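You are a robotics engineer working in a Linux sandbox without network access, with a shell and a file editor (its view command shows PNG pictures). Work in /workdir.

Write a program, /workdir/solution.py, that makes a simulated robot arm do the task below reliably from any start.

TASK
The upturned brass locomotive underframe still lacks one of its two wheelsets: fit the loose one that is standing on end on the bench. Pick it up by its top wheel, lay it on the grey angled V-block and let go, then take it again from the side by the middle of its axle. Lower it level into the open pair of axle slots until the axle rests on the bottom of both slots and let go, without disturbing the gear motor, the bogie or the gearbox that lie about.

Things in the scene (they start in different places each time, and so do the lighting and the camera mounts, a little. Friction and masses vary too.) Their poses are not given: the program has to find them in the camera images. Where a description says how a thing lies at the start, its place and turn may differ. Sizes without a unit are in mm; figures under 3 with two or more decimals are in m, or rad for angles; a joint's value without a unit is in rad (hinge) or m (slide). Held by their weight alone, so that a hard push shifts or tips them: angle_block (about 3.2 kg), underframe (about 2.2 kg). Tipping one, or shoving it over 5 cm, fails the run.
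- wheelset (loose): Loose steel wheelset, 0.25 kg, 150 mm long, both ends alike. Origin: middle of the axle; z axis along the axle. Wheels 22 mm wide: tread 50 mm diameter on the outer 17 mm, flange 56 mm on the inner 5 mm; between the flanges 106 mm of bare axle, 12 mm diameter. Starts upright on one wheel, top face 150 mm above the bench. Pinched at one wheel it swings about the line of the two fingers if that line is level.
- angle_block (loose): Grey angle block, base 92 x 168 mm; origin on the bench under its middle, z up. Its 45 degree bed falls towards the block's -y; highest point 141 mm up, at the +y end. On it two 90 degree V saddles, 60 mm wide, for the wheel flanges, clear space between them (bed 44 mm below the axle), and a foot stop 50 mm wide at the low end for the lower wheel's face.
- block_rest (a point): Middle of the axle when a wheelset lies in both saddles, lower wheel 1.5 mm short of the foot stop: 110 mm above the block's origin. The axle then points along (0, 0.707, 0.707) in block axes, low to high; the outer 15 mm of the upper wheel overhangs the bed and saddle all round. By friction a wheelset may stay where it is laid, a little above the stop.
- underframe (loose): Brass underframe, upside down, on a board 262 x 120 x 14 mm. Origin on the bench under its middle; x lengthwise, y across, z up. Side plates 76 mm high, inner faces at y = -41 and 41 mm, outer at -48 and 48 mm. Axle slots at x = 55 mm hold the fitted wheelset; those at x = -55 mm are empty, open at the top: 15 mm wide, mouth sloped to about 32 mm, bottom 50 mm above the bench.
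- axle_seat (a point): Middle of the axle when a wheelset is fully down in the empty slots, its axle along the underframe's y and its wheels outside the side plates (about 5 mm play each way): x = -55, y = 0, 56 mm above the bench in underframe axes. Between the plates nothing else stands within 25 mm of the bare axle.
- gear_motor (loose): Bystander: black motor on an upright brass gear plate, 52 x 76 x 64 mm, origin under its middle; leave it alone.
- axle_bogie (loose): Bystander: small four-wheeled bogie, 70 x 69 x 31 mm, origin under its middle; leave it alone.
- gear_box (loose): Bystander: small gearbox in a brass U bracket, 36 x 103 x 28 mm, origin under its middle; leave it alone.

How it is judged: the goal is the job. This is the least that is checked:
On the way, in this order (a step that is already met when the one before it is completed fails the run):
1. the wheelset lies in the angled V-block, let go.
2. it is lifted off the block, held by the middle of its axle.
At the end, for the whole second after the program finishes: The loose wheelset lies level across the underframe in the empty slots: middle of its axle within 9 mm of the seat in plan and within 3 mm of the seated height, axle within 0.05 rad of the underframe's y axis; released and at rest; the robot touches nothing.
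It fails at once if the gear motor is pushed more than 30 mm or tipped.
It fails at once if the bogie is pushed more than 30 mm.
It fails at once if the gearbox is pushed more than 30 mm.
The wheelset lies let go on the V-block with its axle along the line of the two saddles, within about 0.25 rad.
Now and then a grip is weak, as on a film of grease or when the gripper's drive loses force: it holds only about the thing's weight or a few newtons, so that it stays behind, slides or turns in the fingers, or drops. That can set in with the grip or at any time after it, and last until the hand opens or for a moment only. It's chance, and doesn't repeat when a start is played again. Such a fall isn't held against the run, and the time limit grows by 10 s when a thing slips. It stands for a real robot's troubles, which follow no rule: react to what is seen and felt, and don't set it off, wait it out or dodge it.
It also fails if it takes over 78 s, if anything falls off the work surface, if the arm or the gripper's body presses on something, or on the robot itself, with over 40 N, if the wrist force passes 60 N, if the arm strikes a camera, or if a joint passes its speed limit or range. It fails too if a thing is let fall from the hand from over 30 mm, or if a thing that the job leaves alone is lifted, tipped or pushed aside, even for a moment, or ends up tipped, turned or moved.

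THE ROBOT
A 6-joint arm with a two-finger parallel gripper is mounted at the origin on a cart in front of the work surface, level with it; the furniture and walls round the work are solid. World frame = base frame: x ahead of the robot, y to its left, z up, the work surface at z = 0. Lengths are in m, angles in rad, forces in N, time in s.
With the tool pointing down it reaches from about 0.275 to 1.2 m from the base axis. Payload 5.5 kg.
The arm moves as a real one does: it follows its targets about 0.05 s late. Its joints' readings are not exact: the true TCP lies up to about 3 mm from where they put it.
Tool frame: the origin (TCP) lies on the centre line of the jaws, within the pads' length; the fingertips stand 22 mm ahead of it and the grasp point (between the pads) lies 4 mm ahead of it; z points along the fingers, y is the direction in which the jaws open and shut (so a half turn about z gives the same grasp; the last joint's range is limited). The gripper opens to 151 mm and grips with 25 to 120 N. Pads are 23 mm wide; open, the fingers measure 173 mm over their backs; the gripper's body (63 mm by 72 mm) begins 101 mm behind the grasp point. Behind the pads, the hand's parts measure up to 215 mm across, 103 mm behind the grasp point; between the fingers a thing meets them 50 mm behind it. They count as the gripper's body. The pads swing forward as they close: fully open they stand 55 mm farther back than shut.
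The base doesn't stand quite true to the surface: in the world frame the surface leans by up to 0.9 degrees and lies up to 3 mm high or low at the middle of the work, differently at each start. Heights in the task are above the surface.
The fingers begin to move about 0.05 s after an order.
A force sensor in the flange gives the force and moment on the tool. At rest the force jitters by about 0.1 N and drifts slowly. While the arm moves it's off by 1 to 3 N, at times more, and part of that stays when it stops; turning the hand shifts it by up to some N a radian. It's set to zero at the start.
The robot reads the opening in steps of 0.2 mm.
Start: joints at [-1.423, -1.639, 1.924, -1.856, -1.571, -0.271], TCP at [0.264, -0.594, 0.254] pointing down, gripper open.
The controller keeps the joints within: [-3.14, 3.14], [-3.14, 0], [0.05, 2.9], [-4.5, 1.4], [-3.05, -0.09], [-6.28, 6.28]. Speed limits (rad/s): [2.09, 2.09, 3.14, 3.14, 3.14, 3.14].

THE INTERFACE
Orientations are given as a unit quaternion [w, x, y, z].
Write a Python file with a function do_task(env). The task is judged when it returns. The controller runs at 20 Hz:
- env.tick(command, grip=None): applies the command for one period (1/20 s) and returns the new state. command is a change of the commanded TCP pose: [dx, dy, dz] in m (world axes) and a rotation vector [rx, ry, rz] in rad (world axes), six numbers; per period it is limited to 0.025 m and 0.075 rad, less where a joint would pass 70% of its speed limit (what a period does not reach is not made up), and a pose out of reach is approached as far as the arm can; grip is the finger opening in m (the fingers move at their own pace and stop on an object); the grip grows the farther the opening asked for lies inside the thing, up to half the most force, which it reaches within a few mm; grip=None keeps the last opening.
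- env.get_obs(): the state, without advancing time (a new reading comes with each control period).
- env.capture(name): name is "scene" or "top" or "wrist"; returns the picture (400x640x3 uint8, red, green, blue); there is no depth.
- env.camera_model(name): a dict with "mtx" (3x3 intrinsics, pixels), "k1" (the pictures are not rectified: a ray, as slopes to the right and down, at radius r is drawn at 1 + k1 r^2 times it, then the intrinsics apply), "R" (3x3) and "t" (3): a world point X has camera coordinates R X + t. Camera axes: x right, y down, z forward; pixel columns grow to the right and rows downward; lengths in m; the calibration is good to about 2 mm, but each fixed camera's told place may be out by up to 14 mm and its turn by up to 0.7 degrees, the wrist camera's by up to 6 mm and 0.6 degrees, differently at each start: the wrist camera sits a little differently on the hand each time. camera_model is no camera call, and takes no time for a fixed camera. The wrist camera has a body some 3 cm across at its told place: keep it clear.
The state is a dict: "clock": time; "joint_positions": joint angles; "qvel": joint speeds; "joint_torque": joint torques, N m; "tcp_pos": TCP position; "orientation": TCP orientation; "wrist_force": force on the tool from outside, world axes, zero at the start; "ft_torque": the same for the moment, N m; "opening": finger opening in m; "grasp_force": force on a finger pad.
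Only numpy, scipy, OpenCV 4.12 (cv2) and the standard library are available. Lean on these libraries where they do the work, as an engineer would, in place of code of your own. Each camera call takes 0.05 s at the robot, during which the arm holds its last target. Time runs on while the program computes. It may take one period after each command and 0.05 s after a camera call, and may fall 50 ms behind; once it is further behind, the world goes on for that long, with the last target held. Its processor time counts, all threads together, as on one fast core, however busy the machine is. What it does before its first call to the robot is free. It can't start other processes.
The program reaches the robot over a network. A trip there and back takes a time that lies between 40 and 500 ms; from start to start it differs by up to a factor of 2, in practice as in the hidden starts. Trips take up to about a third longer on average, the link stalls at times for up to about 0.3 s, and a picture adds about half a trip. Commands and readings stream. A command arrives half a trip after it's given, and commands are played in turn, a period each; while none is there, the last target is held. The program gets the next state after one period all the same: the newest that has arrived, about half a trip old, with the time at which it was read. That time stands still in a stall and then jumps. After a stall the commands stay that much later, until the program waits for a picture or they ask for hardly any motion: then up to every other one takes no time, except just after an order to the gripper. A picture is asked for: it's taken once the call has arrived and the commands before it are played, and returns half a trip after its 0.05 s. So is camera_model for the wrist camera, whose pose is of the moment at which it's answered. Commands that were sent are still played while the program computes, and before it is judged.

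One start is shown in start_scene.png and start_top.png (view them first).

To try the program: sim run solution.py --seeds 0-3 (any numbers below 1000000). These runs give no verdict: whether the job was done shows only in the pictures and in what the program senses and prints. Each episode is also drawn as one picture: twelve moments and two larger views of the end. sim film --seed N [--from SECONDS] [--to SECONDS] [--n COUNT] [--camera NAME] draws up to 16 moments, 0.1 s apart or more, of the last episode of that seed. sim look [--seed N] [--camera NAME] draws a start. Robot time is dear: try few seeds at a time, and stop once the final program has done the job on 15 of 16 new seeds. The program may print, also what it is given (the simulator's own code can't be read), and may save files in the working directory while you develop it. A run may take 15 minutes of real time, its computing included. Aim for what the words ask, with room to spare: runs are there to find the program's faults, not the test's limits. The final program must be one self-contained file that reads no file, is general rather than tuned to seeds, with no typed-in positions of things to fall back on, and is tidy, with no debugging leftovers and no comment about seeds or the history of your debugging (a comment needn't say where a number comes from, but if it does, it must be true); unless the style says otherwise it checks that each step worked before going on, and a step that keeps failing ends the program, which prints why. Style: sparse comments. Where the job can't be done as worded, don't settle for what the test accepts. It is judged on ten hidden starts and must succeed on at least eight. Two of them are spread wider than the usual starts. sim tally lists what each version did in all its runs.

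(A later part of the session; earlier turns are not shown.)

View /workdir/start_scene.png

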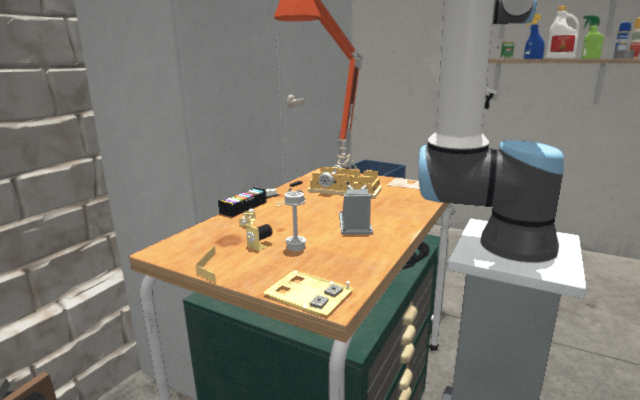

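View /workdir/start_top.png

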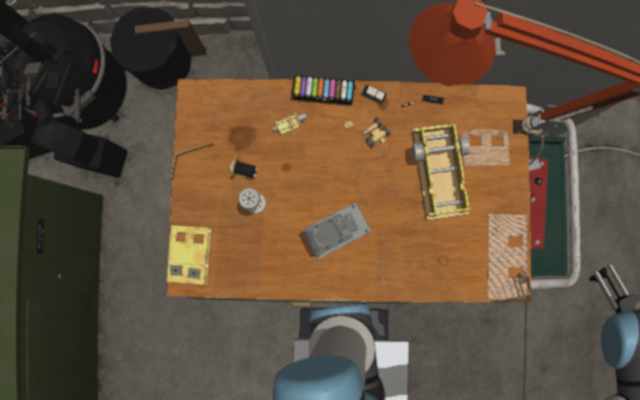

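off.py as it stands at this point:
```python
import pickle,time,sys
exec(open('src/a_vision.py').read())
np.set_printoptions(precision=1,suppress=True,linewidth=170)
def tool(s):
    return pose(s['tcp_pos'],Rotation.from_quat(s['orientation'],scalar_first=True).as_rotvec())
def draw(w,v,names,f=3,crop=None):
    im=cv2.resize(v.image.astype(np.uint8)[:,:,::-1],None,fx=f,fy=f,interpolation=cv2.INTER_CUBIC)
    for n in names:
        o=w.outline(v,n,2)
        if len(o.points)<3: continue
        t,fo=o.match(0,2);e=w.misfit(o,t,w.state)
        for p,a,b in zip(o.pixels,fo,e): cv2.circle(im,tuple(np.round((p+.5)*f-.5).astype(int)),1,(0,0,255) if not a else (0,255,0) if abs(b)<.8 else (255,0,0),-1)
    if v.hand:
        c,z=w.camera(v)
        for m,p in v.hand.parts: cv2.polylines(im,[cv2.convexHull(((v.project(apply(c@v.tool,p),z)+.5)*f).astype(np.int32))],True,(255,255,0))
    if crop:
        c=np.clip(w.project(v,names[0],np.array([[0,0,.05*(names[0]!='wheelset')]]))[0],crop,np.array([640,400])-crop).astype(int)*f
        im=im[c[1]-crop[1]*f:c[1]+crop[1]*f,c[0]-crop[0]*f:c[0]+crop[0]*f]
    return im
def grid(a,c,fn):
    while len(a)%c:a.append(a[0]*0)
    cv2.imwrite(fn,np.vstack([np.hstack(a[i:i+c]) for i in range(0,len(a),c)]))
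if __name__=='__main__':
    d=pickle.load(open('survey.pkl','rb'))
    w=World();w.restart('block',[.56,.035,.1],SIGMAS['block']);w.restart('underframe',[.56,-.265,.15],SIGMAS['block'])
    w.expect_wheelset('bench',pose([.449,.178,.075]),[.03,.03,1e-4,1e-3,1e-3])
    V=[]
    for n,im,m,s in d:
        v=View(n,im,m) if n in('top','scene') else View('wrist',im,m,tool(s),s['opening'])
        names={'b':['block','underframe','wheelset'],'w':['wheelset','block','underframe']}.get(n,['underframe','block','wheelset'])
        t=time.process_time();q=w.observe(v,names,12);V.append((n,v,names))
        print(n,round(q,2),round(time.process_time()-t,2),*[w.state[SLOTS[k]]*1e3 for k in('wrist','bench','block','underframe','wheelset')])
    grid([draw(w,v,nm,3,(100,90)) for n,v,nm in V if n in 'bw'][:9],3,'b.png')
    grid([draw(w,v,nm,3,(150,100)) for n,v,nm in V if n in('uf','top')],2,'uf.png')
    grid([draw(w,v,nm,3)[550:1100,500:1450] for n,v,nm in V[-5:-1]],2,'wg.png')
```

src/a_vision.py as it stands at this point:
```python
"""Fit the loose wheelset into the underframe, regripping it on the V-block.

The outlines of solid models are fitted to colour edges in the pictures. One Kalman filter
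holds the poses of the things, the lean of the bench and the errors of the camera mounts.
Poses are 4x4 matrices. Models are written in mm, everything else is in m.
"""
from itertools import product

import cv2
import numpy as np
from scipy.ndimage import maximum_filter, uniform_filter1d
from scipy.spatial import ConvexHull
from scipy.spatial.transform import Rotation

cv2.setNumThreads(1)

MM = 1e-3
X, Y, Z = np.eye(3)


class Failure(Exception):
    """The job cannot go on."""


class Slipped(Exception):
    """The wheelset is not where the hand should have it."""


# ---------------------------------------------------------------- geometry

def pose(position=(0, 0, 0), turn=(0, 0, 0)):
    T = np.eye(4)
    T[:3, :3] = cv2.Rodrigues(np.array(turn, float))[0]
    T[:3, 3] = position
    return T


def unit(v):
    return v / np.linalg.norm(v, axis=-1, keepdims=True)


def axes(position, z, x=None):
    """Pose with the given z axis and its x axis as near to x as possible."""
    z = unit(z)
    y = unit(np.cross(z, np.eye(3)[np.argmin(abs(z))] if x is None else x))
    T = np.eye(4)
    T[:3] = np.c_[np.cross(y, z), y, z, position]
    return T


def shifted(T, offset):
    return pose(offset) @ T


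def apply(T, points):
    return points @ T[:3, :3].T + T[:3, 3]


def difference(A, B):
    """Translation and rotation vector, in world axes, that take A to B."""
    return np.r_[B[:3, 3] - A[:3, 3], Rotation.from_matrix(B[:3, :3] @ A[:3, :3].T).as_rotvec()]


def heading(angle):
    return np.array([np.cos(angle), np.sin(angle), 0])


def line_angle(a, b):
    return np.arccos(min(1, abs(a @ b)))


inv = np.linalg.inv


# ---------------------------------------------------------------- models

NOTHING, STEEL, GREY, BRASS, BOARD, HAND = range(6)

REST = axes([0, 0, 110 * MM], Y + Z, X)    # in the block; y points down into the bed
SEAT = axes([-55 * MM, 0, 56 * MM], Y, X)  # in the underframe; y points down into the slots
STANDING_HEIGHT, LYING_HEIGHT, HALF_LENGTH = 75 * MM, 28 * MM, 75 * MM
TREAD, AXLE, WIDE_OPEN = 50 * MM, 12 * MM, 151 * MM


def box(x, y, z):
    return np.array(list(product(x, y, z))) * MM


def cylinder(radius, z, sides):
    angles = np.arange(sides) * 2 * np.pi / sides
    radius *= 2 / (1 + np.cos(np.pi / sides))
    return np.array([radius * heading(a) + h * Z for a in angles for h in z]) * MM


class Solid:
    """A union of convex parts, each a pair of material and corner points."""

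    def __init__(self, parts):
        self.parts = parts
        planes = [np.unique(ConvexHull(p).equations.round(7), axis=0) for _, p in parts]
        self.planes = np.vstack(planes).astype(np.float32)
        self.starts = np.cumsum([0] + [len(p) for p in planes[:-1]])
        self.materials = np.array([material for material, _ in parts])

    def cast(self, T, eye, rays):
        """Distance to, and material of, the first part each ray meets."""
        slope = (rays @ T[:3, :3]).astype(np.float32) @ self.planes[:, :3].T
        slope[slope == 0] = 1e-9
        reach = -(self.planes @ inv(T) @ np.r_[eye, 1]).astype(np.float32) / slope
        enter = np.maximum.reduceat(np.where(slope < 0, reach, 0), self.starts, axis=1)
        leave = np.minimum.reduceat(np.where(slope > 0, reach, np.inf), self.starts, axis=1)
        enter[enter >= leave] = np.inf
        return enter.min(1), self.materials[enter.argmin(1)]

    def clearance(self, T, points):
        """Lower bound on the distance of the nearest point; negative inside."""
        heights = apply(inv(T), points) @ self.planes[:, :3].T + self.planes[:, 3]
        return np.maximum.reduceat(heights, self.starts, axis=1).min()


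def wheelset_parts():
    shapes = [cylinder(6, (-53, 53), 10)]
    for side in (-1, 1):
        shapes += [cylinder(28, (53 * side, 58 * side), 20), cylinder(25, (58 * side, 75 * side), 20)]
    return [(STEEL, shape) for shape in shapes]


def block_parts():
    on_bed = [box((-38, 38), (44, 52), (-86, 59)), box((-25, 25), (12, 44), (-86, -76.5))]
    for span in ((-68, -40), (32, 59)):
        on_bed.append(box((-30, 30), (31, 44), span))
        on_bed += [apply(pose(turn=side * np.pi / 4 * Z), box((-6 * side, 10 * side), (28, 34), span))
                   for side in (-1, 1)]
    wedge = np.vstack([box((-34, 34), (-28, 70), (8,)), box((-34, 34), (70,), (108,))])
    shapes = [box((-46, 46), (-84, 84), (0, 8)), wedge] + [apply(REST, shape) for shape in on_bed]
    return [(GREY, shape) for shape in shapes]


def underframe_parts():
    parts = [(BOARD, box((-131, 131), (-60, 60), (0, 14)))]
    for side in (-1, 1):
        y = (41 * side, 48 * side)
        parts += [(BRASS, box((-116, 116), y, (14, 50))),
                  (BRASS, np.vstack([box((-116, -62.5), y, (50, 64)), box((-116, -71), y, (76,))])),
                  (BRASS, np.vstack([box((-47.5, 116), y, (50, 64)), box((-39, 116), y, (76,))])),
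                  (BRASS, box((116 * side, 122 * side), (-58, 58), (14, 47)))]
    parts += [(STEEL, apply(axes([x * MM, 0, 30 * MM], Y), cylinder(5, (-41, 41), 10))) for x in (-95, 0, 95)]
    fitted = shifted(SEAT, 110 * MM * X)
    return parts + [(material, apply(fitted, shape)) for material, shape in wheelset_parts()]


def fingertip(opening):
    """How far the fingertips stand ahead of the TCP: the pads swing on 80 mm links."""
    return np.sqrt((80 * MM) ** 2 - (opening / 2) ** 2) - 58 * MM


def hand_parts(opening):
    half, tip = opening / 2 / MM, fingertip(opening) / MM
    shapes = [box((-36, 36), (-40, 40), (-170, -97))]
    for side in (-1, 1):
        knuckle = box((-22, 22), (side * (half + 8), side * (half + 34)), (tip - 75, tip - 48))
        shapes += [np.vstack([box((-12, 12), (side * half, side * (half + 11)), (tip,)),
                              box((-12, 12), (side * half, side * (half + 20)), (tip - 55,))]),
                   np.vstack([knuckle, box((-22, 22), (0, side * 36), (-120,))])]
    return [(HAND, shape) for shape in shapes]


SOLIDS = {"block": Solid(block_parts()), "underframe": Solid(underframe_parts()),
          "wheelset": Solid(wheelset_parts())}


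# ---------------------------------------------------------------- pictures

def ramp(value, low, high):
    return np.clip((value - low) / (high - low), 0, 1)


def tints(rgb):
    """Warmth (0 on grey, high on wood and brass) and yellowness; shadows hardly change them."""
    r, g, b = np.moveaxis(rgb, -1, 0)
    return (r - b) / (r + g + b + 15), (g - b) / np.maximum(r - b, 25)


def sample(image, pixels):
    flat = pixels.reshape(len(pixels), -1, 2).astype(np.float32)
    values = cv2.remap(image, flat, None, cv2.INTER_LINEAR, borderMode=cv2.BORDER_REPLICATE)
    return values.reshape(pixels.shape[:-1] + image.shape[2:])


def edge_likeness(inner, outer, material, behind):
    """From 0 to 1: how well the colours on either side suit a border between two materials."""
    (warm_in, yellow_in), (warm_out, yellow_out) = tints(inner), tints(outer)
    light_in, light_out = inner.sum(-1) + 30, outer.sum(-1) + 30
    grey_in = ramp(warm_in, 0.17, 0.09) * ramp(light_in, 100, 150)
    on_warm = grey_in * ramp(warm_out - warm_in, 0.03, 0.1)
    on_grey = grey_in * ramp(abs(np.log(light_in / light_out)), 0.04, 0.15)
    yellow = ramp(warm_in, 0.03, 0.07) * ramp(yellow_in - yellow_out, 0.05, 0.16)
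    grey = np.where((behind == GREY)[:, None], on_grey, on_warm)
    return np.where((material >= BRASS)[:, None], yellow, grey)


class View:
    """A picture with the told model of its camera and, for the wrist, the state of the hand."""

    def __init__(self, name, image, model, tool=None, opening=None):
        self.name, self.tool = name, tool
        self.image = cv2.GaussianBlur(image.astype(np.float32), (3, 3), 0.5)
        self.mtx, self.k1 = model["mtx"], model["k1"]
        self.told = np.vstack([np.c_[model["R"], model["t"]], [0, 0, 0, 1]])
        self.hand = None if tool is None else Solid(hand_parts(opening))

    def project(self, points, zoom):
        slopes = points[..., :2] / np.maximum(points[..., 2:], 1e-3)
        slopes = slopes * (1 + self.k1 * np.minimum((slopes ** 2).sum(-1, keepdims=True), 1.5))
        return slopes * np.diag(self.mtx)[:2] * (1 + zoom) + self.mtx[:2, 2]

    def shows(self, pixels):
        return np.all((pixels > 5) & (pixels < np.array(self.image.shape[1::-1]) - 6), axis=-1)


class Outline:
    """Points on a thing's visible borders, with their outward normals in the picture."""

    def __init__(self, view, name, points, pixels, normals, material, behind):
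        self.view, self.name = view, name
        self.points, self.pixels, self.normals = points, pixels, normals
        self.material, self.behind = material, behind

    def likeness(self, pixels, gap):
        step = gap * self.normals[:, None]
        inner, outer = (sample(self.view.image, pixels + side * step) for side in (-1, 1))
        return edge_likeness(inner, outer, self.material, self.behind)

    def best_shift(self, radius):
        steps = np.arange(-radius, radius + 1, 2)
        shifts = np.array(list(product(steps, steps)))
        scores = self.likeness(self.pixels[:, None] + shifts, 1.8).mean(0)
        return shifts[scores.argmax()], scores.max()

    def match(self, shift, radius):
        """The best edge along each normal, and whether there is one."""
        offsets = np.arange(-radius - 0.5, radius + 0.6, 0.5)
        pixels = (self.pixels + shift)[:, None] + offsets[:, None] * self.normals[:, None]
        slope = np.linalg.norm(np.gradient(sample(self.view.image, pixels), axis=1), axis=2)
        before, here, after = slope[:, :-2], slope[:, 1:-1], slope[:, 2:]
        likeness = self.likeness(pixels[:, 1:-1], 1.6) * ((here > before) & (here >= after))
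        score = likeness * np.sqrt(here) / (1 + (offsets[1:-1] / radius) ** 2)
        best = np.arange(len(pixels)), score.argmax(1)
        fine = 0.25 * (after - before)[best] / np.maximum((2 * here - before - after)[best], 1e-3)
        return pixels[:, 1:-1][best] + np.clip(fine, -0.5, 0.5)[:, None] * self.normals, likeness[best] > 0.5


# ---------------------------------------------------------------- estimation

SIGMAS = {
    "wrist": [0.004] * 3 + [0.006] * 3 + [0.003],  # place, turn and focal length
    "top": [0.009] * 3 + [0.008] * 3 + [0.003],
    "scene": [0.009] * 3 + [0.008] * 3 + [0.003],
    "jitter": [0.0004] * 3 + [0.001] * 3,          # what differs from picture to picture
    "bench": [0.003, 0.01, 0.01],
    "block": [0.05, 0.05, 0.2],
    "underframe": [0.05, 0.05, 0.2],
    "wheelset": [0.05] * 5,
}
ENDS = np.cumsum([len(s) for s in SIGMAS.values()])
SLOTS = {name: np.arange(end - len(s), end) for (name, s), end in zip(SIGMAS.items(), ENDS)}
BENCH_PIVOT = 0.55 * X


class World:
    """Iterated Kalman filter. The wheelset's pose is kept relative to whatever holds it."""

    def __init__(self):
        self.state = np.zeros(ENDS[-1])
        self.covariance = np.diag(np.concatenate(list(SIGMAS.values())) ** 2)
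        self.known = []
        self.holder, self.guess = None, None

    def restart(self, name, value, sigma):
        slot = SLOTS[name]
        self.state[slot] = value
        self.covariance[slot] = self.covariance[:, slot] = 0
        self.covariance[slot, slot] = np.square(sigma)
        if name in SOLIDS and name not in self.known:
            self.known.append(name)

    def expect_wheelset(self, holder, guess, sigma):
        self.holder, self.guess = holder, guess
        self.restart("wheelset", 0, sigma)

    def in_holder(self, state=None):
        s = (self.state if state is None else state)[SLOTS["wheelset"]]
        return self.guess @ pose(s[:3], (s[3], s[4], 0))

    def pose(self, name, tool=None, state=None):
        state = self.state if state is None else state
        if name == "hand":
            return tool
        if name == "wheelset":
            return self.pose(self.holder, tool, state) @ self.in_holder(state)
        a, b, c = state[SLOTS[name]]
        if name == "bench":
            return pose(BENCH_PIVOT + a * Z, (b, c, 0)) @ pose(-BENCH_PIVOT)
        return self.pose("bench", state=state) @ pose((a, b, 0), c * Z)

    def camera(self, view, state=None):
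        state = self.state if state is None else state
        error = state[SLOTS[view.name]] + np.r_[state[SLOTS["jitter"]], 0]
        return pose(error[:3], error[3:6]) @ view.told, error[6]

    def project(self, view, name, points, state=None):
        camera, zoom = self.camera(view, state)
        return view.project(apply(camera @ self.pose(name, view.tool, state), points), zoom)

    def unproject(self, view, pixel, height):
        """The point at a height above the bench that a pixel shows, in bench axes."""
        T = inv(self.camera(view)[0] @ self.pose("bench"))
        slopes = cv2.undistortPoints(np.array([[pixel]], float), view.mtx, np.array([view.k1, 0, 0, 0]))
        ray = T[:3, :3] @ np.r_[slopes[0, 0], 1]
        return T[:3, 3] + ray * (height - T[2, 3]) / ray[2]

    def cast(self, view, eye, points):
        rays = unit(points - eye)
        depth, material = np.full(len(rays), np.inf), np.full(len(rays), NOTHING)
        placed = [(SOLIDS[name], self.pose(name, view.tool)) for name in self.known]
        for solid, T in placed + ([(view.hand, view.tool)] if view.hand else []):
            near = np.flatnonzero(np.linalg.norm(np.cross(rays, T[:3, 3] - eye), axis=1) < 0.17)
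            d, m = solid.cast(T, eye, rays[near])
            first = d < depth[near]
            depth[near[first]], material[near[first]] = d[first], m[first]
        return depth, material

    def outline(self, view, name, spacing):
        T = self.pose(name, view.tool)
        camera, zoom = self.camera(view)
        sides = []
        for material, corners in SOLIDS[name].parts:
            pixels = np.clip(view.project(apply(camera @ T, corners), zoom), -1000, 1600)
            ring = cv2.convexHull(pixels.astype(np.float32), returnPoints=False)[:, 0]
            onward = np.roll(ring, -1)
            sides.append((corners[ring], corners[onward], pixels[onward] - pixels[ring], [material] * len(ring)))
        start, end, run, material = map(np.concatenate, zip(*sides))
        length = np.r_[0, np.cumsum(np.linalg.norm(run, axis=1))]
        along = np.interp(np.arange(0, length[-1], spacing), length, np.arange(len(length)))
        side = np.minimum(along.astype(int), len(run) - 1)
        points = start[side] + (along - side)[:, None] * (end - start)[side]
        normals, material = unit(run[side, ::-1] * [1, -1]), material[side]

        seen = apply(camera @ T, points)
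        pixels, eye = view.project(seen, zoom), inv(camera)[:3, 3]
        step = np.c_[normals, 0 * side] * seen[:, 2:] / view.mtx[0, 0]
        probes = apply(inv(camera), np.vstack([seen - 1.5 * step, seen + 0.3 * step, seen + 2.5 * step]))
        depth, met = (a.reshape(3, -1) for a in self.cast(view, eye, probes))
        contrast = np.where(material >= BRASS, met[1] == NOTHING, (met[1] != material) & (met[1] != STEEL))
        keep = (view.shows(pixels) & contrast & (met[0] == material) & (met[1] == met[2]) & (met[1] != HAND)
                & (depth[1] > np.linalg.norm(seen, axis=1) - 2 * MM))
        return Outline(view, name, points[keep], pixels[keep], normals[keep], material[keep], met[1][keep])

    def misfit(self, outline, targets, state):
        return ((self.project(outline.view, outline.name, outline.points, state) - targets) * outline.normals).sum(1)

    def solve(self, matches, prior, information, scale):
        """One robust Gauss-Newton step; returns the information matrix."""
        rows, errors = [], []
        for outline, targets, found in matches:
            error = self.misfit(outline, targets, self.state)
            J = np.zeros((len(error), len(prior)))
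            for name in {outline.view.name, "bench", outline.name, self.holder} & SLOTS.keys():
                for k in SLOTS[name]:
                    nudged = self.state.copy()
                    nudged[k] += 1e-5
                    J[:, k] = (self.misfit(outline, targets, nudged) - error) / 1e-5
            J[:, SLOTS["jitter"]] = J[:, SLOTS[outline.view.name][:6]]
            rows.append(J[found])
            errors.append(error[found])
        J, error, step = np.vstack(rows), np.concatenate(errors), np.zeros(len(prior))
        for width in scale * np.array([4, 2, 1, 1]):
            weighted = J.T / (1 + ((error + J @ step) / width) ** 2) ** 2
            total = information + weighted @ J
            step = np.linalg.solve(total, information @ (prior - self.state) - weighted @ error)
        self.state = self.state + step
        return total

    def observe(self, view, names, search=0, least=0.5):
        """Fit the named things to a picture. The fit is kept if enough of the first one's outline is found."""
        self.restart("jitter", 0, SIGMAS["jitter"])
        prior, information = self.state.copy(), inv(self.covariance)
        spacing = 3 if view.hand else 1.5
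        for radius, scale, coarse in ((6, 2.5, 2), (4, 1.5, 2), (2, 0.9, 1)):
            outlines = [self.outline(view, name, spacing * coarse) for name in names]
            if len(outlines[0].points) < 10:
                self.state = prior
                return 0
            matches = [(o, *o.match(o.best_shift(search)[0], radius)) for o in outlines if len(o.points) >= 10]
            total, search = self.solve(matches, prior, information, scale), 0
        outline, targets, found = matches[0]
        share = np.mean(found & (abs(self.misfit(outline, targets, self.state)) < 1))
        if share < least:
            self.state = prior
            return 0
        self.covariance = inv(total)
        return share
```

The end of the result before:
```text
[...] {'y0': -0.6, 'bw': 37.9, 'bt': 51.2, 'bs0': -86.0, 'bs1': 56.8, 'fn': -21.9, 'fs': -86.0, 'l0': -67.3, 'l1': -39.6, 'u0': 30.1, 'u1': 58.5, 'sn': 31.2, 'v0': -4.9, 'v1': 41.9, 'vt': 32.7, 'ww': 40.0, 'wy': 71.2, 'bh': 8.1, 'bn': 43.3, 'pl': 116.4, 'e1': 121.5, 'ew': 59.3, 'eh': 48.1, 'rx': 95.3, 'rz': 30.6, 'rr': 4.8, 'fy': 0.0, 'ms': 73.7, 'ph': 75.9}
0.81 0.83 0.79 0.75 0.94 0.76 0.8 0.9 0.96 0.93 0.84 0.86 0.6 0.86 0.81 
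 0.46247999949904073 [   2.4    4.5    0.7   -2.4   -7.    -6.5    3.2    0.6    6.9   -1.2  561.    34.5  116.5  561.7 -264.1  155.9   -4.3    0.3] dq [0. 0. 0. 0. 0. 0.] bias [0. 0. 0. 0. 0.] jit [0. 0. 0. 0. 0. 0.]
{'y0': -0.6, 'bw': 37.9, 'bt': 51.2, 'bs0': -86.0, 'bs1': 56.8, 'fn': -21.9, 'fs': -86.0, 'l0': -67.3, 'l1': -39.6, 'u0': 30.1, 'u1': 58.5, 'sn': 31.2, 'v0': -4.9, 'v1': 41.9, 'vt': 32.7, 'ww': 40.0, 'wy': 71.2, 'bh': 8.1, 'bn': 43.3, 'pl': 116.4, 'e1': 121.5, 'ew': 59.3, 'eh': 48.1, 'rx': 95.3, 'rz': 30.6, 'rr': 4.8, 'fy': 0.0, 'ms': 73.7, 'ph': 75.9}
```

```bash
cd /workdir; python3 - <<'E'
s=open('src/a_vision.py').read()
def r(a,b):
    global s
    assert a in s,a
    s=s.replace(a,b)
r("(44, 52), (-86, 59)","(44, 51), (-86, 57)");r("(32, 59))","(30, 58.5))");r("(-6 * side, 10 * side), (28, 34)","(-5 * side, 10 * side), (28, 33)")
r("box((-34, 34), (-28, 70), (8,)), box((-34, 34), (70,), (108,))","box((-38, 38), (-28, 71), (8,)), box((-38, 38), (71,), (109,))")
r("(116 * side, 122 * side), (-58, 58), (14, 47)","(116 * side, 122 * side), (-59.5, 59.5), (14, 48)")
r("(50, 64)","(50, 67)")
r("(opening / 2) ** 2)","(opening / 2 + 0.5 * MM) ** 2)")
r("box((-36, 36), (-40, 40), (-170, -97))","box((-25, 25), (-36, 36), (-170, -97))")
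r("""    return np.where((material >= BRASS)[:, None], yellow, grey)""","""    black = ramp(light_in, 190, 130) * ramp(light_out - light_in, 30, 70)
    return np.select([material[:, None] == HAND, material[:, None] >= BRASS], [black, yellow], grey)""")
r("self.name, self.tool = name, tool","self.name, self.tool, self.opening = name, tool, opening")
r("""    def outline(self, view, name, spacing):
""","""    def pad_outline(self, view):
        \"\"\"The tips and inner edges of the empty pads, which tie the wrist camera to the TCP.\"\"\"
        corner = np.array([11.5 * MM, view.opening / 2, fingertip(view.opening)])
        points = np.vstack([corner + np.outer(np.linspace(2, 7, 8), MM * Y),
                            corner - np.outer(np.linspace(6, 26, 8), MM * Z)])
        outward = np.repeat([X, -Y], 8, axis=0)
        points, outward = (np.vstack([a, a * [1, -1, 1]]) for a in (points, outward))
        pixels = self.project(view, "hand", points)
        normals = unit(self.project(view, "hand", points + MM * outward) - pixels)
        return Outline(view, "hand", points, pixels, normals, np.full(32, HAND), np.full(32, NOTHING))

    def outline(self, view, name, spacing):
        if name == "hand":
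            return self.pad_outline(view)
""")
r("from itertools import product","from copy import deepcopy\nfrom itertools import product")
open('src/a_vision.py','w').write(s)
E
cat > src/b_search.py <<'E'
# ---------------------------------------------------------------- searching

# Uncertainty of a wheelset in its own axes: x (level), y, z (along the axle), turns about x and y.
STANDING = [0.02, 0.02, 0.0002, 0.001, 0.001]
LYING = [0.02, 0.0003, 0.02, 0.002, 0.2]
CRADLED = [0.002, 0.002, 0.005, 0.03, 0.03]
ASKEW = [0.015, 0.015, 0.015, 0.2, 0.2]
PINCHED = [0.003, 0.0004, 0.003, 0.004, 0.06]  # here y is the line of the fingers


def grey_mask(image):
    return ramp(tints(image)[0], 0.11, 0.06) * ramp(image.sum(-1), 110, 170)


def bench_mask(image):
    warmth, yellowness = tints(image)
    wood = ((warmth > 0.22) & (yellowness > 0.3)).astype(np.uint8)
    wood = cv2.morphologyEx(wood, cv2.MORPH_OPEN, np.ones((7, 7)))
    contours = cv2.findContours(wood, cv2.RETR_EXTERNAL, cv2.CHAIN_APPROX_SIMPLE)[0]
    if not contours:
        raise Failure("the top camera does not show the bench")
    return cv2.fillConvexPoly(0 * wood, cv2.convexHull(max(contours, key=cv2.contourArea)), 1)


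def peaks(mask, blur, count):
    smooth = cv2.GaussianBlur(mask.astype(np.float32), None, blur)
    rows, columns = np.nonzero((smooth == maximum_filter(smooth, 2 * blur + 1)) & (smooth > 0.15))
    return np.c_[columns, rows][np.argsort(-smooth[rows, columns])[:count]]


def silhouette(world, view, name, margin):
    mask = np.zeros(view.image.shape[:2], np.uint8)
    for _, corners in SOLIDS[name].parts:
        cv2.fillConvexPoly(mask, cv2.convexHull(world.project(view, name, corners).round().astype(np.int32)), 1)
    return cv2.dilate(mask, np.ones((2 * margin + 1,) * 2))


def best_fit(trials, views, names, search):
    """Of several trial worlds, the one that fits the pictures best, and its score."""
    scores = [np.mean([trial.observe(view, names, search, least=0.3) for view in views]) for trial in trials]
    return (trials[np.argmax(scores)], max(scores)) if trials else (None, 0)


def fixture_trials(world, top, name, mask):
    """The best place and turn for the block or the underframe in the top picture, either way round."""
    trial, found = deepcopy(world), []
    for pixel, angle in product(peaks(mask, 16, 2), np.radians(np.arange(0, 360, 12))):
        trial.restart(name, np.r_[world.unproject(top, pixel, 0.04)[:2], angle], SIGMAS[name])
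        outline = trial.outline(top, name, 5)
        if len(outline.points) > 20:
            shift, score = outline.best_shift(20)
            found.append((score, *world.unproject(top, pixel + shift, 0.04)[:2], angle))
    if not found:
        raise Failure(f"the {name} is not in sight")
    _, x, y, angle = max(found)
    trials = [deepcopy(world), deepcopy(world)]
    for trial, turn in zip(trials, (0, np.pi)):
        trial.restart(name, [x, y, angle + turn], SIGMAS[name])
    return trials


def suppose(world, holder, guess, sigma):
    trial = deepcopy(world)
    trial.expect_wheelset(holder, guess, sigma)
    return trial


def find_things(top, scene):
    world = World()
    free = bench_mask(top.image)
    warmth, yellowness = tints(top.image)
    yellow = (warmth > 0.07) & (yellowness > np.median(yellowness[free > 0]) + 0.13)
    grey = grey_mask(top.image)
    for name, mask in (("underframe", yellow), ("block", grey), ("wheelset", grey)):
        if name == "wheelset":
            places = [world.unproject(top, pixel, STANDING_HEIGHT) for pixel in peaks(mask * free, 6, 4)]
            trials = [suppose(world, "bench", pose(place), STANDING) for place in places]
        else:
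            trials = fixture_trials(world, top, name, mask * free)
        best, score = best_fit(trials, [top, scene], [name], 12)
        if score < 0.3:
            raise Failure(f"the {name} was not recognised")
        world = best
        free = free * (1 - silhouette(world, top, name, 3))
    return world


def held_trials(world, view):
    """The likeliest ways in which the wheelset has slid and turned between the pads."""
    trial, found = deepcopy(world), []
    by_wheel = view.opening > (TREAD + AXLE) / 2
    slides = np.array([60, 66, 72] if by_wheel else range(-40, 41, 8)) * MM
    pivot = (fingertip(view.opening) - 6 * MM if by_wheel else 4 * MM) * Z
    for slide, angle in product(slides, np.radians(np.arange(-60, 61, 10))):
        guess = pose(pivot, (angle + (0 if by_wheel else np.pi / 2)) * Y) @ pose(slide * Z)
        trial.expect_wheelset("hand", guess, PINCHED)
        outline = trial.outline(view, "wheelset", 8)
        if len(outline.points) > 10:
            found.append((outline.best_shift(6)[1] * np.sqrt(len(outline.points)), guess))
    found.sort(key=lambda item: -item[0])
    return [suppose(world, "hand", guess, np.multiply(PINCHED, 2)) for _, guess in found[:5]]


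def fallen_trials(world, views, empty_views):
    """Where a lost wheelset may be, going by what is grey now and was not there before."""
    evidence = []
    for view, (image, hidden) in zip(views, empty_views):
        gain = np.median(view.image[::8, ::8] / (image[::8, ::8] + 1), axis=(0, 1))
        changed = ramp(abs(view.image - gain * image).max(-1), 12, 28)
        evidence.append(cv2.GaussianBlur(grey_mask(view.image) * np.maximum(changed, hidden), None, 1))
    top = views[0]
    seeds = peaks(evidence[0] * bench_mask(top.image), 3, 3)
    body = np.vstack([cylinder(19, (-70, -57, 57, 70), 6), np.outer(np.linspace(-45, 45, 10), MM * Z)])

    def likeliest(heights, slopes, step, count):
        turns = [axes(np.zeros(3), heading(a) + np.tan(slope) * Z, heading(a - np.pi / 2))
                 for a, slope in product(np.radians(np.arange(0, 360, step)), np.radians(slopes))]
        wheels = np.array([world.unproject(top, pixel, height) for pixel, height in product(seeds, heights)])
        guesses = np.tile(turns, (len(wheels), 1, 1))
        guesses[:, :3, 3] = np.repeat(wheels, len(turns), axis=0) + 64 * MM * guesses[:, :3, 2]
        guesses = guesses[guesses[:, 2, 3] - 64 * MM * abs(guesses[:, 2, 2]) > 15 * MM]
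        points = body @ guesses[:, :3, :3].transpose(0, 2, 1) + guesses[:, None, :3, 3]
        score = sum(sample(e, world.project(v, "bench", points)).mean(1) for v, e in zip(views, evidence))
        return guesses[np.argsort(-score)[:count]]

    settled = [suppose(world, "block", REST, CRADLED), suppose(world, "underframe", SEAT, CRADLED)]
    if not len(seeds):
        return settled, []
    settled += [suppose(world, "bench", pose(world.unproject(top, p, STANDING_HEIGHT)), STANDING) for p in seeds]
    settled += [suppose(world, "bench", guess, LYING) for guess in likeliest([LYING_HEIGHT], [0], 4, 2)]
    askew = likeliest(np.arange(28, 180, 15) * MM, np.arange(-60, 61, 15), 8, 4)
    return settled, [suppose(world, "bench", guess, ASKEW) for guess in askew]


E
cat > src/c_arm.py <<'E'
# ---------------------------------------------------------------- the arm

PERIOD = 0.05
JOINT_RANGES = np.array([[-3.14, 3.14], [-3.14, 0], [0.05, 2.9], [-4.5, 1.4], [-3.05, -0.09], [-6.28, 6.28]])
JOINT_SPEEDS = 0.55 * np.array([2.09, 2.09, 3.14, 3.14, 3.14, 3.14])
TURN_SPEED = 1.3
# Denavit-Hartenberg d, a and alpha of a UR10e; the last d reaches to the TCP.
LINKS = [pose((a, 0, d), alpha * np.pi / 2 * X) for d, a, alpha in (
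    (0.1807, 0, 1), (0, -0.6127, 0), (0, -0.57155, 0), (0.17415, 0, 1), (0.11985, 0, -1), (0.37705, 0, 0))]


def jacobian(joints):
    frames = [pose(turn=np.pi * Z)]
    for angle, link in zip(joints, LINKS):
        frames.append(frames[-1] @ pose(turn=angle * Z) @ link)
    frames = np.array(frames)
    spins, origins = frames[:-1, :3, 2], frames[:, :3, 3]
    return np.c_[np.cross(spins, origins[-1] - origins[:-1]), spins].T


class Arm:
    def __init__(self, env):
        self.env = env
        self.state = env.get_obs()
        self.target = self.home = self.measured()
        self.wrist_model = env.camera_model("wrist")
        self.mount = np.c_[self.wrist_model["R"], self.wrist_model["t"]] @ self.home
        self.stale = 0

    def measured(self):
        turn = Rotation.from_quat(self.state["orientation"], scalar_first=True)
        return pose(self.state["tcp_pos"], turn.as_rotvec())

    def tick(self, target=None, grip=None):
        target, clock = self.target if target is None else target, self.state["clock"]
        self.state = self.env.tick(difference(self.target, target), grip)
        self.target = target
        self.stale = self.stale + 1 if self.state["clock"] == clock else 0

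    def settle(self):
        """Wait for the arm to arrive; if it stops short, take that as its target."""
        resting = 0
        for _ in range(60):
            self.tick()
            if not self.stale:
                resting = resting + 1 if abs(self.state["qvel"]).max() < 0.01 else 0
            gap = abs(difference(self.target, self.measured()))
            if resting and gap[:3].max() < 0.4 * MM and gap[3:].max() < 0.002:
                return
            if resting > 14:
                self.target = self.measured()
                return
        raise Failure("the arm does not come to rest")

    def resting_force(self):
        self.settle()
        readings = []
        for _ in range(3):
            self.tick()
            readings.append(self.state["wrist_force"])
        return np.mean(readings, axis=0)

    def plan(self, waypoints, speed):
        """One pose per period through the waypoints, corners rounded; None if out of the joints' range."""
        joints, knots, times = np.array(self.state["joint_positions"]), [self.target], [0]
        for goal in waypoints:
            total = difference(knots[-1], goal)
            distance, angle = np.linalg.norm(total[:3]), np.linalg.norm(total[3:])
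            count = int(max(distance / 0.02, angle / 0.08)) + 1
            step = total / count
            for _ in range(count):
                change = np.linalg.solve(jacobian(joints), step)
                joints += change
                if np.any(joints < JOINT_RANGES[:, 0] + 0.08) or np.any(joints > JOINT_RANGES[:, 1] - 0.08):
                    return None
                knot = pose(turn=step[3:]) @ knots[-1]
                knot[:3, 3] = knots[-1][:3, 3] + step[:3]
                knots.append(knot)
                times.append(times[-1] + max(distance / count / speed, angle / count / TURN_SPEED,
                                             *(abs(change) / JOINT_SPEEDS), 1e-6))
        window = 9 if speed > 0.15 else 5
        ticks = np.arange(1 - window // 2, times[-1] / PERIOD + window // 2 + 1) * PERIOD
        path = np.array([np.interp(ticks, times, entry) for entry in np.reshape(knots, (-1, 16)).T])
        path = uniform_filter1d(path, window, mode="nearest").T.reshape(-1, 4, 4)
        path[:, :3, :3] = Rotation.from_matrix(path[:, :3, :3]).as_matrix()
        return path

    def move(self, *waypoints, speed=0.4, stop=None):
        """Follow the waypoints and come to rest. False if the stop condition cut the move short."""
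        path = self.plan(waypoints, speed)
        if path is None:
            raise Failure("a needed pose is out of the joints' range")
        for target in path:
            self.tick(target)
            if stop and stop():
                return False
        self.settle()
        return True

    def feel(self, goal, speed, limit, zero):
        """Move straight to the goal, or until the force has changed by the limit. True on contact."""
        start, travel = self.target, goal[:3, 3] - self.target[:3, 3]
        length, done, waited = np.linalg.norm(travel), 0, 0
        while waited < 20:
            if self.stale < 2:
                waited += done == length
                done = min(length, done + speed * PERIOD)
            self.tick(shifted(start, travel * done / length))
            if np.linalg.norm(self.state["wrist_force"] - zero) > limit:
                reached = (self.state["tcp_pos"] - start[:3, 3]) @ travel / length
                self.tick(shifted(start, travel * max(reached - 0.1 * MM, done - 0.015) / length))
                self.settle()
                return True
            if done == length and np.linalg.norm(self.state["tcp_pos"] - goal[:3, 3]) < 0.3 * MM:
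                break
        return False

    def grip(self, opening):
        """Order an opening and wait until the fingers are there or have stopped on something."""
        history = []
        for _ in range(60):
            self.tick(grip=opening)
            if not self.stale:
                history.append(self.state["opening"])
            blocked = len(history) > 12 and np.ptp(history[-4:]) < 0.5 * MM
            if blocked or abs(self.state["opening"] - opening) < MM:
                break

    def view(self, name):
        image = self.env.capture(name)
        if name != "wrist":
            return View(name, image, self.env.camera_model(name))
        self.state = self.env.get_obs()
        tool = self.measured()
        camera = self.mount @ inv(tool)
        return View(name, image, dict(self.wrist_model, R=camera[:, :3], t=camera[:, 3]), tool, self.state["opening"])


E
cat > src/d_job.py <<'E'
# ---------------------------------------------------------------- the job

WHEEL_OPENING, AXLE_OPENING = 80 * MM, 36 * MM
WHEEL_BITE = 12.5 * MM   # of the 15 mm that overhang the block
TRAVEL_HEIGHT = 0.24
INBOARD = 0.52           # farther out, a raised wrist comes near the lamp
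ROUNDS = 7


def downward(position, x):
    return axes(position, -Z, x)


def backed(tool, distance):
    return tool @ pose(-distance * Z)


def at_height(tool, height):
    return shifted(tool, (height - tool[2, 3]) * Z)


def overhead(tool, height=TRAVEL_HEIGHT):
    return shifted(at_height(tool, height), min(0, INBOARD - tool[0, 3]) * X)


class Job:
    def __init__(self, env):
        self.arm = Arm(env)
        self.arm.tick(grip=WHEEL_OPENING)
        views = [self.arm.view("top"), self.arm.view("scene")]
        self.world = find_things(*views)
        self.empty_views = [(view.image, silhouette(self.world, view, "wheelset", 2)) for view in views]
        self.width = None
        self.regripped = False

    def run(self):
        self.survey()
        trouble = None
        for _ in range(ROUNDS):
            try:
                if self.width is None:
                    self.take()
                if self.regripped and self.held_by_middle():
                    self.fit_in_slots()
                else:
                    self.lay_on_block()
            except Slipped as slip:
                trouble = slip
                print(f"{self.arm.state['clock']:.1f} s: {slip}")
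                self.recover()
            if self.regripped and self.seated():
                return
        raise Failure(f"too many tries; last trouble: {trouble}")

    # ---- looking

    def look(self, name, search=8):
        names = [name] + [other for other in SOLIDS if other != name] + ([] if self.width else ["hand"])
        return self.world.observe(self.arm.view("wrist"), names, search)

    def viewpoint(self, name, x, height=TRAVEL_HEIGHT, back=0.05):
        return overhead(downward(self.world.pose(name)[:3, 3] - back * x, x), height)

    def survey(self):
        """Wrist pictures from different sides fix the things and the camera's mount."""
        across = self.wheel_heading()
        seen = set()
        for name, x, height in (("underframe", -Y, 0.2), ("block", -Y, 0.22), ("block", across, 0.22),
                                ("wheelset", across, 0.22)):
            self.arm.move(self.viewpoint(name, x, height))
            if self.look(name, search=12 if seen else 36):
                seen.add(name)
        if len(seen) < len(SOLIDS):
            raise Failure(f"the wrist camera could not confirm: {', '.join(SOLIDS.keys() - seen)}")

    def offset(self, holder, place):
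        """The wheelset's middle in the axes of a resting place, and the angle between the two axles."""
        T = inv(self.world.pose(holder) @ place) @ self.world.pose("wheelset", self.arm.target)
        return T[:3, 3], line_angle(T[:3, 2], Z)

    def on_block(self):
        offset, angle = self.offset("block", REST)
        return self.width is None and np.all(abs(offset) < np.array([5, 5, 12]) * MM) and angle < 0.12

    def seated(self):
        offset, angle = self.offset("underframe", SEAT)
        return self.width is None and np.all(abs(offset) < np.array([4, 2.5, 7]) * MM) and angle < 0.045

    def standing(self):
        return abs(self.world.pose("wheelset")[2, 2]) > 0.9

    # ---- holding

    def empty(self):
        return self.arm.state["opening"] < self.width - 5 * MM

    def held_by_middle(self):
        held = self.world.in_holder()
        return self.width == AXLE and abs(held[0, 3]) < 12 * MM and line_angle(held[:3, 2], X) < 0.2

    def check_hold(self, *others):
        """Measure how the wheelset sits in the hand."""
        view = self.arm.view("wrist")
        if self.empty():
            raise Slipped("the wheelset has left the hand")
        names = ["wheelset", *others]
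        world, score = best_fit([suppose(self.world, "hand", self.world.in_holder(), PINCHED)], [view], names, 0)
        if score < 0.65:
            other, other_score = best_fit(held_trials(self.world, view), [view], names, 4)
            if other_score > score + 0.05:
                world, score = other, other_score
        if score < 0.45:
            raise Slipped("the wheelset is not seen between the pads")
        self.world = world

    def carry(self, *waypoints, speed=0.3):
        if not self.arm.move(*waypoints, speed=speed, stop=self.empty):
            raise Slipped("the wheelset has left the hand")

    def close_on(self, width):
        arm = self.arm
        arm.grip(width - 10 * MM)
        if abs(arm.state["opening"] - width) > 3 * MM:
            raise Slipped(f"the fingers closed to {arm.state['opening'] / MM:.0f} mm, not {width / MM:.0f} mm")
        held = inv(arm.target) @ self.world.pose("wheelset")
        middle, axle = held[:3, 3] * (X + Z), held[:3, 2] * (X + Z)
        self.world.expect_wheelset("hand", axes(middle, axle, np.cross(Y, axle)), PINCHED)
        self.width = width

    def let_go(self, play):
        self.arm.grip(self.width + play)
        if self.arm.state["opening"] < self.width + 3 * MM:
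            raise Failure("the fingers do not open")
        self.width = None

    def clearance(self, tool, opening):
        corners = [points for _, points in hand_parts(opening)]
        points = apply(tool, np.vstack([((p[:, None] + p) / 2).reshape(-1, 3) for p in corners]))
        gaps = [SOLIDS[name].clearance(self.world.pose(name), points) for name in ("block", "underframe")]
        return min(*gaps, apply(inv(self.world.pose("bench")), points)[:, 2].min())

    # ---- the steps

    def wheel_heading(self):
        """Tool x for which one finger ends up under the wheel and one over it, so that it cannot swing."""
        across = self.world.pose("block")[:3, 0]
        return across if across[0] > 0 else -across

    def approach(self, grasp, distance):
        """Waypoints from where the hand is to a distance short of a grasp."""
        start, goal = self.arm.target, backed(grasp, distance)
        gap = difference(start, goal)
        if np.linalg.norm(gap[:2]) < 0.08 and np.linalg.norm(gap[3:]) < 0.5:
            return [goal]
        return [overhead(start), overhead(goal), at_height(goal, max(0.2, goal[2, 3])), goal]

    def wheel_grasp(self):
        wheelset = self.world.pose("wheelset")
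        up = wheelset[:3, 2] * np.sign(wheelset[2, 2])
        position = wheelset[:3, 3] + (HALF_LENGTH - WHEEL_BITE + fingertip(TREAD)) * up
        return axes(position, -up, self.wheel_heading())

    def axle_grasp(self):
        """Square to the axle, from as far above as there is room for, camera towards the higher wheel."""
        wheelset = self.world.pose("wheelset")
        middle, axle = wheelset[:3, 3], wheelset[:3, 2]
        axle = axle * np.sign(axle[2] if abs(axle[2]) > 0.3 else axle @ heading(0.5))
        for side, roll in product((1, -1), (0, 0.3, -0.3, 0.6, -0.6)):
            grasp = backed(axes(middle, axle[2] * axle - Z, side * axle) @ pose(turn=roll * X), 4 * MM)
            if (min(self.clearance(backed(grasp, d), AXLE_OPENING) for d in (0, 0.02, 0.04)) > 2 * MM
                    and self.arm.plan(self.approach(grasp, 0.07) + [grasp], 0.4) is not None):
                return grasp
        raise Failure("there is no room to grip the axle where the wheelset lies")

    def take(self):
        arm, by_wheel = self.arm, self.standing()
        choose, width, opening, distance = ((self.wheel_grasp, TREAD, WHEEL_OPENING, 0.035) if by_wheel else
                                            (self.axle_grasp, AXLE, AXLE_OPENING, 0.07))
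        arm.tick(grip=opening)
        arm.move(*self.approach(choose(), distance))
        if not self.look("wheelset"):
            raise Slipped("the wheelset is not where it was expected")
        grasp, from_block = choose(), self.on_block()
        arm.move(backed(grasp, 0.03), speed=0.15)
        if arm.feel(grasp, 0.05, 12, arm.resting_force()):
            raise Slipped("the fingers met something on their way in")
        self.close_on(width)
        self.carry(backed(grasp, 0.025 if by_wheel else 0.045), speed=0.12)
        self.check_hold()
        self.regripped |= from_block and self.held_by_middle()

    def tool_for(self, place):
        """The tool pose that puts the held wheelset in a resting place."""
        held = self.world.in_holder()
        middle, axle = held[:3, 3], held[:3, 2]
        if self.width == TREAD:
            side = np.sign(place[:3, 0] @ self.wheel_heading())
            return place @ inv(axes(middle, -np.sign(axle[2]) * axle, side * X))
        side = 1 if place[2, 2] > 0.3 else np.sign(place[:3, 2] @ self.arm.target[:3, 0])
        return place @ inv(axes(middle, side * np.sign(axle[0]) * axle, side * Y))

    def set_down(self, holder, place, hover):
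        """Line the wheelset up over a resting place by sight, then lower it until it bears."""
        def goal(height):
            return self.tool_for(self.world.pose(holder) @ place @ pose(-height * Y))

        arm = self.arm
        self.carry(*self.route(goal(hover)))
        self.check_hold(holder)
        if holder == "underframe" and not self.held_by_middle():
            return False
        self.carry(goal(hover - 3 * MM), speed=0.1)
        if arm.feel(goal(4 * MM), 0.03, 15, arm.resting_force()):
            self.carry(goal(hover), speed=0.1)
            print(f"the wheelset caught on the {holder}")
            return False
        bears = not self.empty() and arm.feel(goal(-5 * MM), 0.005, 5, arm.resting_force())
        if self.empty():
            raise Slipped("the wheelset has left the hand")
        if not bears:
            print(f"no contact felt on the {holder}")
        return True

    def route(self, goal):
        """Waypoints that carry the wheelset no higher than it needs to clear what stands on the bench."""
        start = self.arm.target
        total = difference(start, goal)
        if np.linalg.norm(total[:2]) < 0.03 and np.linalg.norm(total[3:]) < 0.2:
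            return [goal]
        load = apply(self.world.in_holder(), cylinder(28, np.linspace(-75, 75, 9), 8))
        for height in np.arange(0.12, 0.4, 0.02):
            ends = [at_height(tool, max(height, tool[2, 3])) for tool in (start, goal)]
            shift = ends[1][:3, 3] - ends[0][:3, 3]
            swept = np.vstack([apply(pose(ends[0][:3, 3] + f * shift, f * total[3:]), load @ start[:3, :3].T)
                               for f in np.linspace(0, 1, 12)])
            if swept[:, 2].min() > 0.09 and all(SOLIDS[name].clearance(self.world.pose(name), swept) > 0.018
                                                for name in ("block", "underframe")):
                break
        return ends + [goal]

    def lay_on_block(self):
        if not self.set_down("block", REST @ pose(1 * MM * Z), 0.03):
            return
        by_wheel = self.width == TREAD
        self.let_go(22 * MM if by_wheel else 8 * MM)
        self.arm.move(backed(self.arm.target, 0.05 if by_wheel else 0.07), speed=0.15)
        self.world.expect_wheelset("block", REST, CRADLED)
        if not (self.look("wheelset", 4) and self.on_block()):
            raise Slipped("the wheelset does not lie in the saddles")

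    def fit_in_slots(self):
        if not self.set_down("underframe", SEAT, 0.058):
            return
        self.let_go(14 * MM)
        self.arm.move(backed(self.arm.target, 0.06), speed=0.15)
        self.arm.tick(grip=WHEEL_OPENING)
        self.arm.move(self.arm.target @ pose((-0.04, 0, -0.04)), speed=0.15)
        self.world.expect_wheelset("underframe", SEAT, CRADLED)
        if not (self.look("wheelset", 4) and self.seated()):
            raise Slipped("the wheelset does not lie in the slots")

    def recover(self):
        """Clear the view of the fixed cameras, find the wheelset again and measure it from close by."""
        arm = self.arm
        arm.settle()
        arm.grip(max(arm.state["opening"] + 12 * MM, 24 * MM))
        self.width = None
        away = backed(arm.target, 0.05)
        raised = at_height(away, max(away[2, 3], 0.2))
        arm.move(away, raised, overhead(raised, max(raised[2, 3], TRAVEL_HEIGHT)), downward(arm.home[:3, 3] + 0.1 * (X + Y), X))
        arm.tick(grip=WHEEL_OPENING)
        views = [arm.view("top"), arm.view("scene")]
        settled, askew = (best_fit(trials, views, ["wheelset"], 2)
                          for trials in fallen_trials(self.world, views, self.empty_views))
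        world, score = askew if askew[1] > settled[1] + 0.12 else settled
        if score < 0.2:
            raise Failure("the wheelset is nowhere in sight")
        self.world = world
        for x in (heading(-0.4), heading(0.8)):
            arm.move(self.viewpoint("wheelset", x, back=0.02))
            self.look("wheelset", 16)


def do_task(env):
    try:
        Job(env).run()
        print("The wheelset is seated.")
    except Failure as failure:
        print(f"Stopped: {failure}.")
E
cat > src/z_dev.py <<'E'


# ======== development wrapper
import pickle, time
_do=do_task
class _Env:
    def __init__(s,env): s.e=env; s.log=[]
    def tick(s,c,grip=None):
        r=s.e.tick(c,grip); s.log.append((np.array(c),grip,r)); return r
    def __getattr__(s,n): return getattr(s.e,n)
def do_task(env):
    np.set_printoptions(precision=1,suppress=True,linewidth=200)
    E=_Env(env);V=[];J=[]
    ov=Arm.view
    def view(s,n):
        v=ov(s,n); V.append(dict(t=env.get_obs()['clock'],name=n,image=v.image,mtx=v.mtx,k1=v.k1,told=v.told,tool=v.tool,opening=v.opening,before=deepcopy(J[0].world.__dict__) if J else None)); return v
    Arm.view=view
    ob=best_fit
    def bf(t,v,n,s):
        r=ob(t,v,n,s); print('   fit',n[0],len(t),round(r[1],2),r[0] and r[0].holder); return r
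    globals()['best_fit']=bf
    def wrap(c,n,f):
        o=getattr(c,n)
        def g(s,*a,**k):
            if c is Job and not J: J.append(s)
            r=o(s,*a,**k)
            if c is Job: V[-1].setdefault('after',deepcopy(s.world.__dict__))
            print(f"{env.get_obs()['clock']:5.1f}",n,*f(s,a,r)); return r
        setattr(c,n,g)
    def off(s):
        w=s.world
        if w.holder in('block','underframe'):
            o,a=s.offset(w.holder,REST if w.holder=='block' else SEAT); return o*1e3,round(a,3)
        h=w.in_holder(); return h[:3,3]*1e3,h[:3,2]*100
    wrap(Job,'look',lambda s,a,r:(a[0],round(r,2),s.world.holder,*off(s)))
    wrap(Job,'check_hold',lambda s,a,r:(*off(s),round(s.arm.state['grasp_force'])))
    wrap(Job,'close_on',lambda s,a,r:(round(s.arm.state['opening']*1e3,1),round(s.arm.state['grasp_force'])))
    wrap(Arm,'feel',lambda s,a,r:(r,'short by',round(np.linalg.norm(s.target[:3,3]-a[0][:3,3])*1e3,1),s.state['wrist_force']-a[3]))
    if 'HOOK' in globals(): HOOK(E,J)
    try: _do(E)
    finally:
        for v in V: v['image']=v['image'].round().astype(np.uint8)
        tag='%05d'%(abs(V[0]['k1'])*1e7%1e5); print('log',tag,'end',env.get_obs()['clock'])
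        pickle.dump((E.log,V),open(f'log_{tag}.pkl','wb'))
E
cat > mk.sh <<'E'
cat src/[a-d]_*.py > solution.py; cat solution.py src/z_dev.py > dev.py
E
sh mk.sh; sim run dev.py --seeds 1
```

```text
seed 1: stopped at 78.00 s: out of time (78.0 s, 3.29 s of it while the program computed)
  peaks (forces smoothed over 0.04 s; joint_speed as a share of its limit): {'wrist_N': 10.96, 'joint_speed': 0.44}
  printed:
       fit underframe 2 0.71 None
       fit block 2 0.92 None
       fit wheelset 4 0.9 bench
      4.0 look underframe 0.67 bench [522.7 251.5  75. ] [  0.  -0. 100.]
      5.6 look block 0.87 bench [521.8 253.   75. ] [  0.  -0. 100.]
      7.9 look block 0.98 bench [521.5 254.3  75. ] [  0.   0. 100.]
      9.5 look wheelset 0.93 bench [521.6 254.5  75. ] [  0.   0. 100.]
     10.7 look wheelset 0.97 bench [521.5 254.6  75. ] [  0.   0. 100.]
     12.4 feel False short by 0.0 [-0.6  0.2  0.2]
    13.0 s: the fingers closed to 47 mm, not 50 mm
       fit wheelset 5 0.9 bench
       fit wheelset 4 0.56 bench
     21.6 look wheelset 0.99 bench [522.3 254.4  75. ] [  0.  -0. 100.]
     23.5 look wheelset 0.99 bench [522.2 254.8  75. ] [  0.   0. 100.]
     25.3 look wheelset 0.97 bench [522.  254.7  74.9] [  0.1   0.  100. ]
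     27.0 feel False short by 0.0 [-0.2 -0.4 -0.1]
    27.6 s: the fingers closed to 47 mm, not 50 mm
       fit wheelset 5 0.89 bench
       fit wheelset 4 0.39 bench
     36.1 look wheelset 0.99 bench [522.7 254.7  75. ] [  0.  -0. 100.]
     38.1 look wheelset 1.0 bench [522.7 254.9  75. ] [  0.   0. 100.]
     39.8 look wheelset 0.97 bench [522.6 254.8  74.9] [  0.   0. 100.]
     41.5 feel False short by 0.0 [-0.1 -0.2  0.6]
    42.2 s: the fingers closed to 47 mm, not 50 mm
       fit wheelset 5 0.86 bench
       fit wheelset 4 0.55 bench
     50.7 look wheelset 0.99 bench [523.3 254.7  75. ] [  0.  -0. 100.]
     52.6 look wheelset 0.99 bench [523.3 254.8  75. ] [  0.   0. 100.]
     54.5 look wheelset 0.98 bench [523.2 254.9  74.9] [  0.  -0. 100.]
     56.1 feel False short by 0.0 [-0.1 -0.5  0.5]
    56.8 s: the fingers closed to 47 mm, not 50 mm
       fit wheelset 5 0.9 bench
       fit wheelset 4 0.58 bench
     65.3 look wheelset 0.99 bench [523.9 254.8  75. ] [  0.  -0. 100.]
     67.3 look wheelset 1.0 bench [523.9 255.   75. ] [  0.  -0. 100.]
     69.1 look wheelset 0.96 bench [523.8 254.9  74.9] [  0.  -0. 100.]
     70.8 feel False short by 0.0 [ 0.2  0.1 -0.4]
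    71.4 s: the fingers closed to 47 mm, not 50 mm
       fit wheelset 5 0.88 bench
       fit wheelset 4 0.51 bench
seed 1 drawn, picture: /workdir/pics/film_3_1.png
1 run
```

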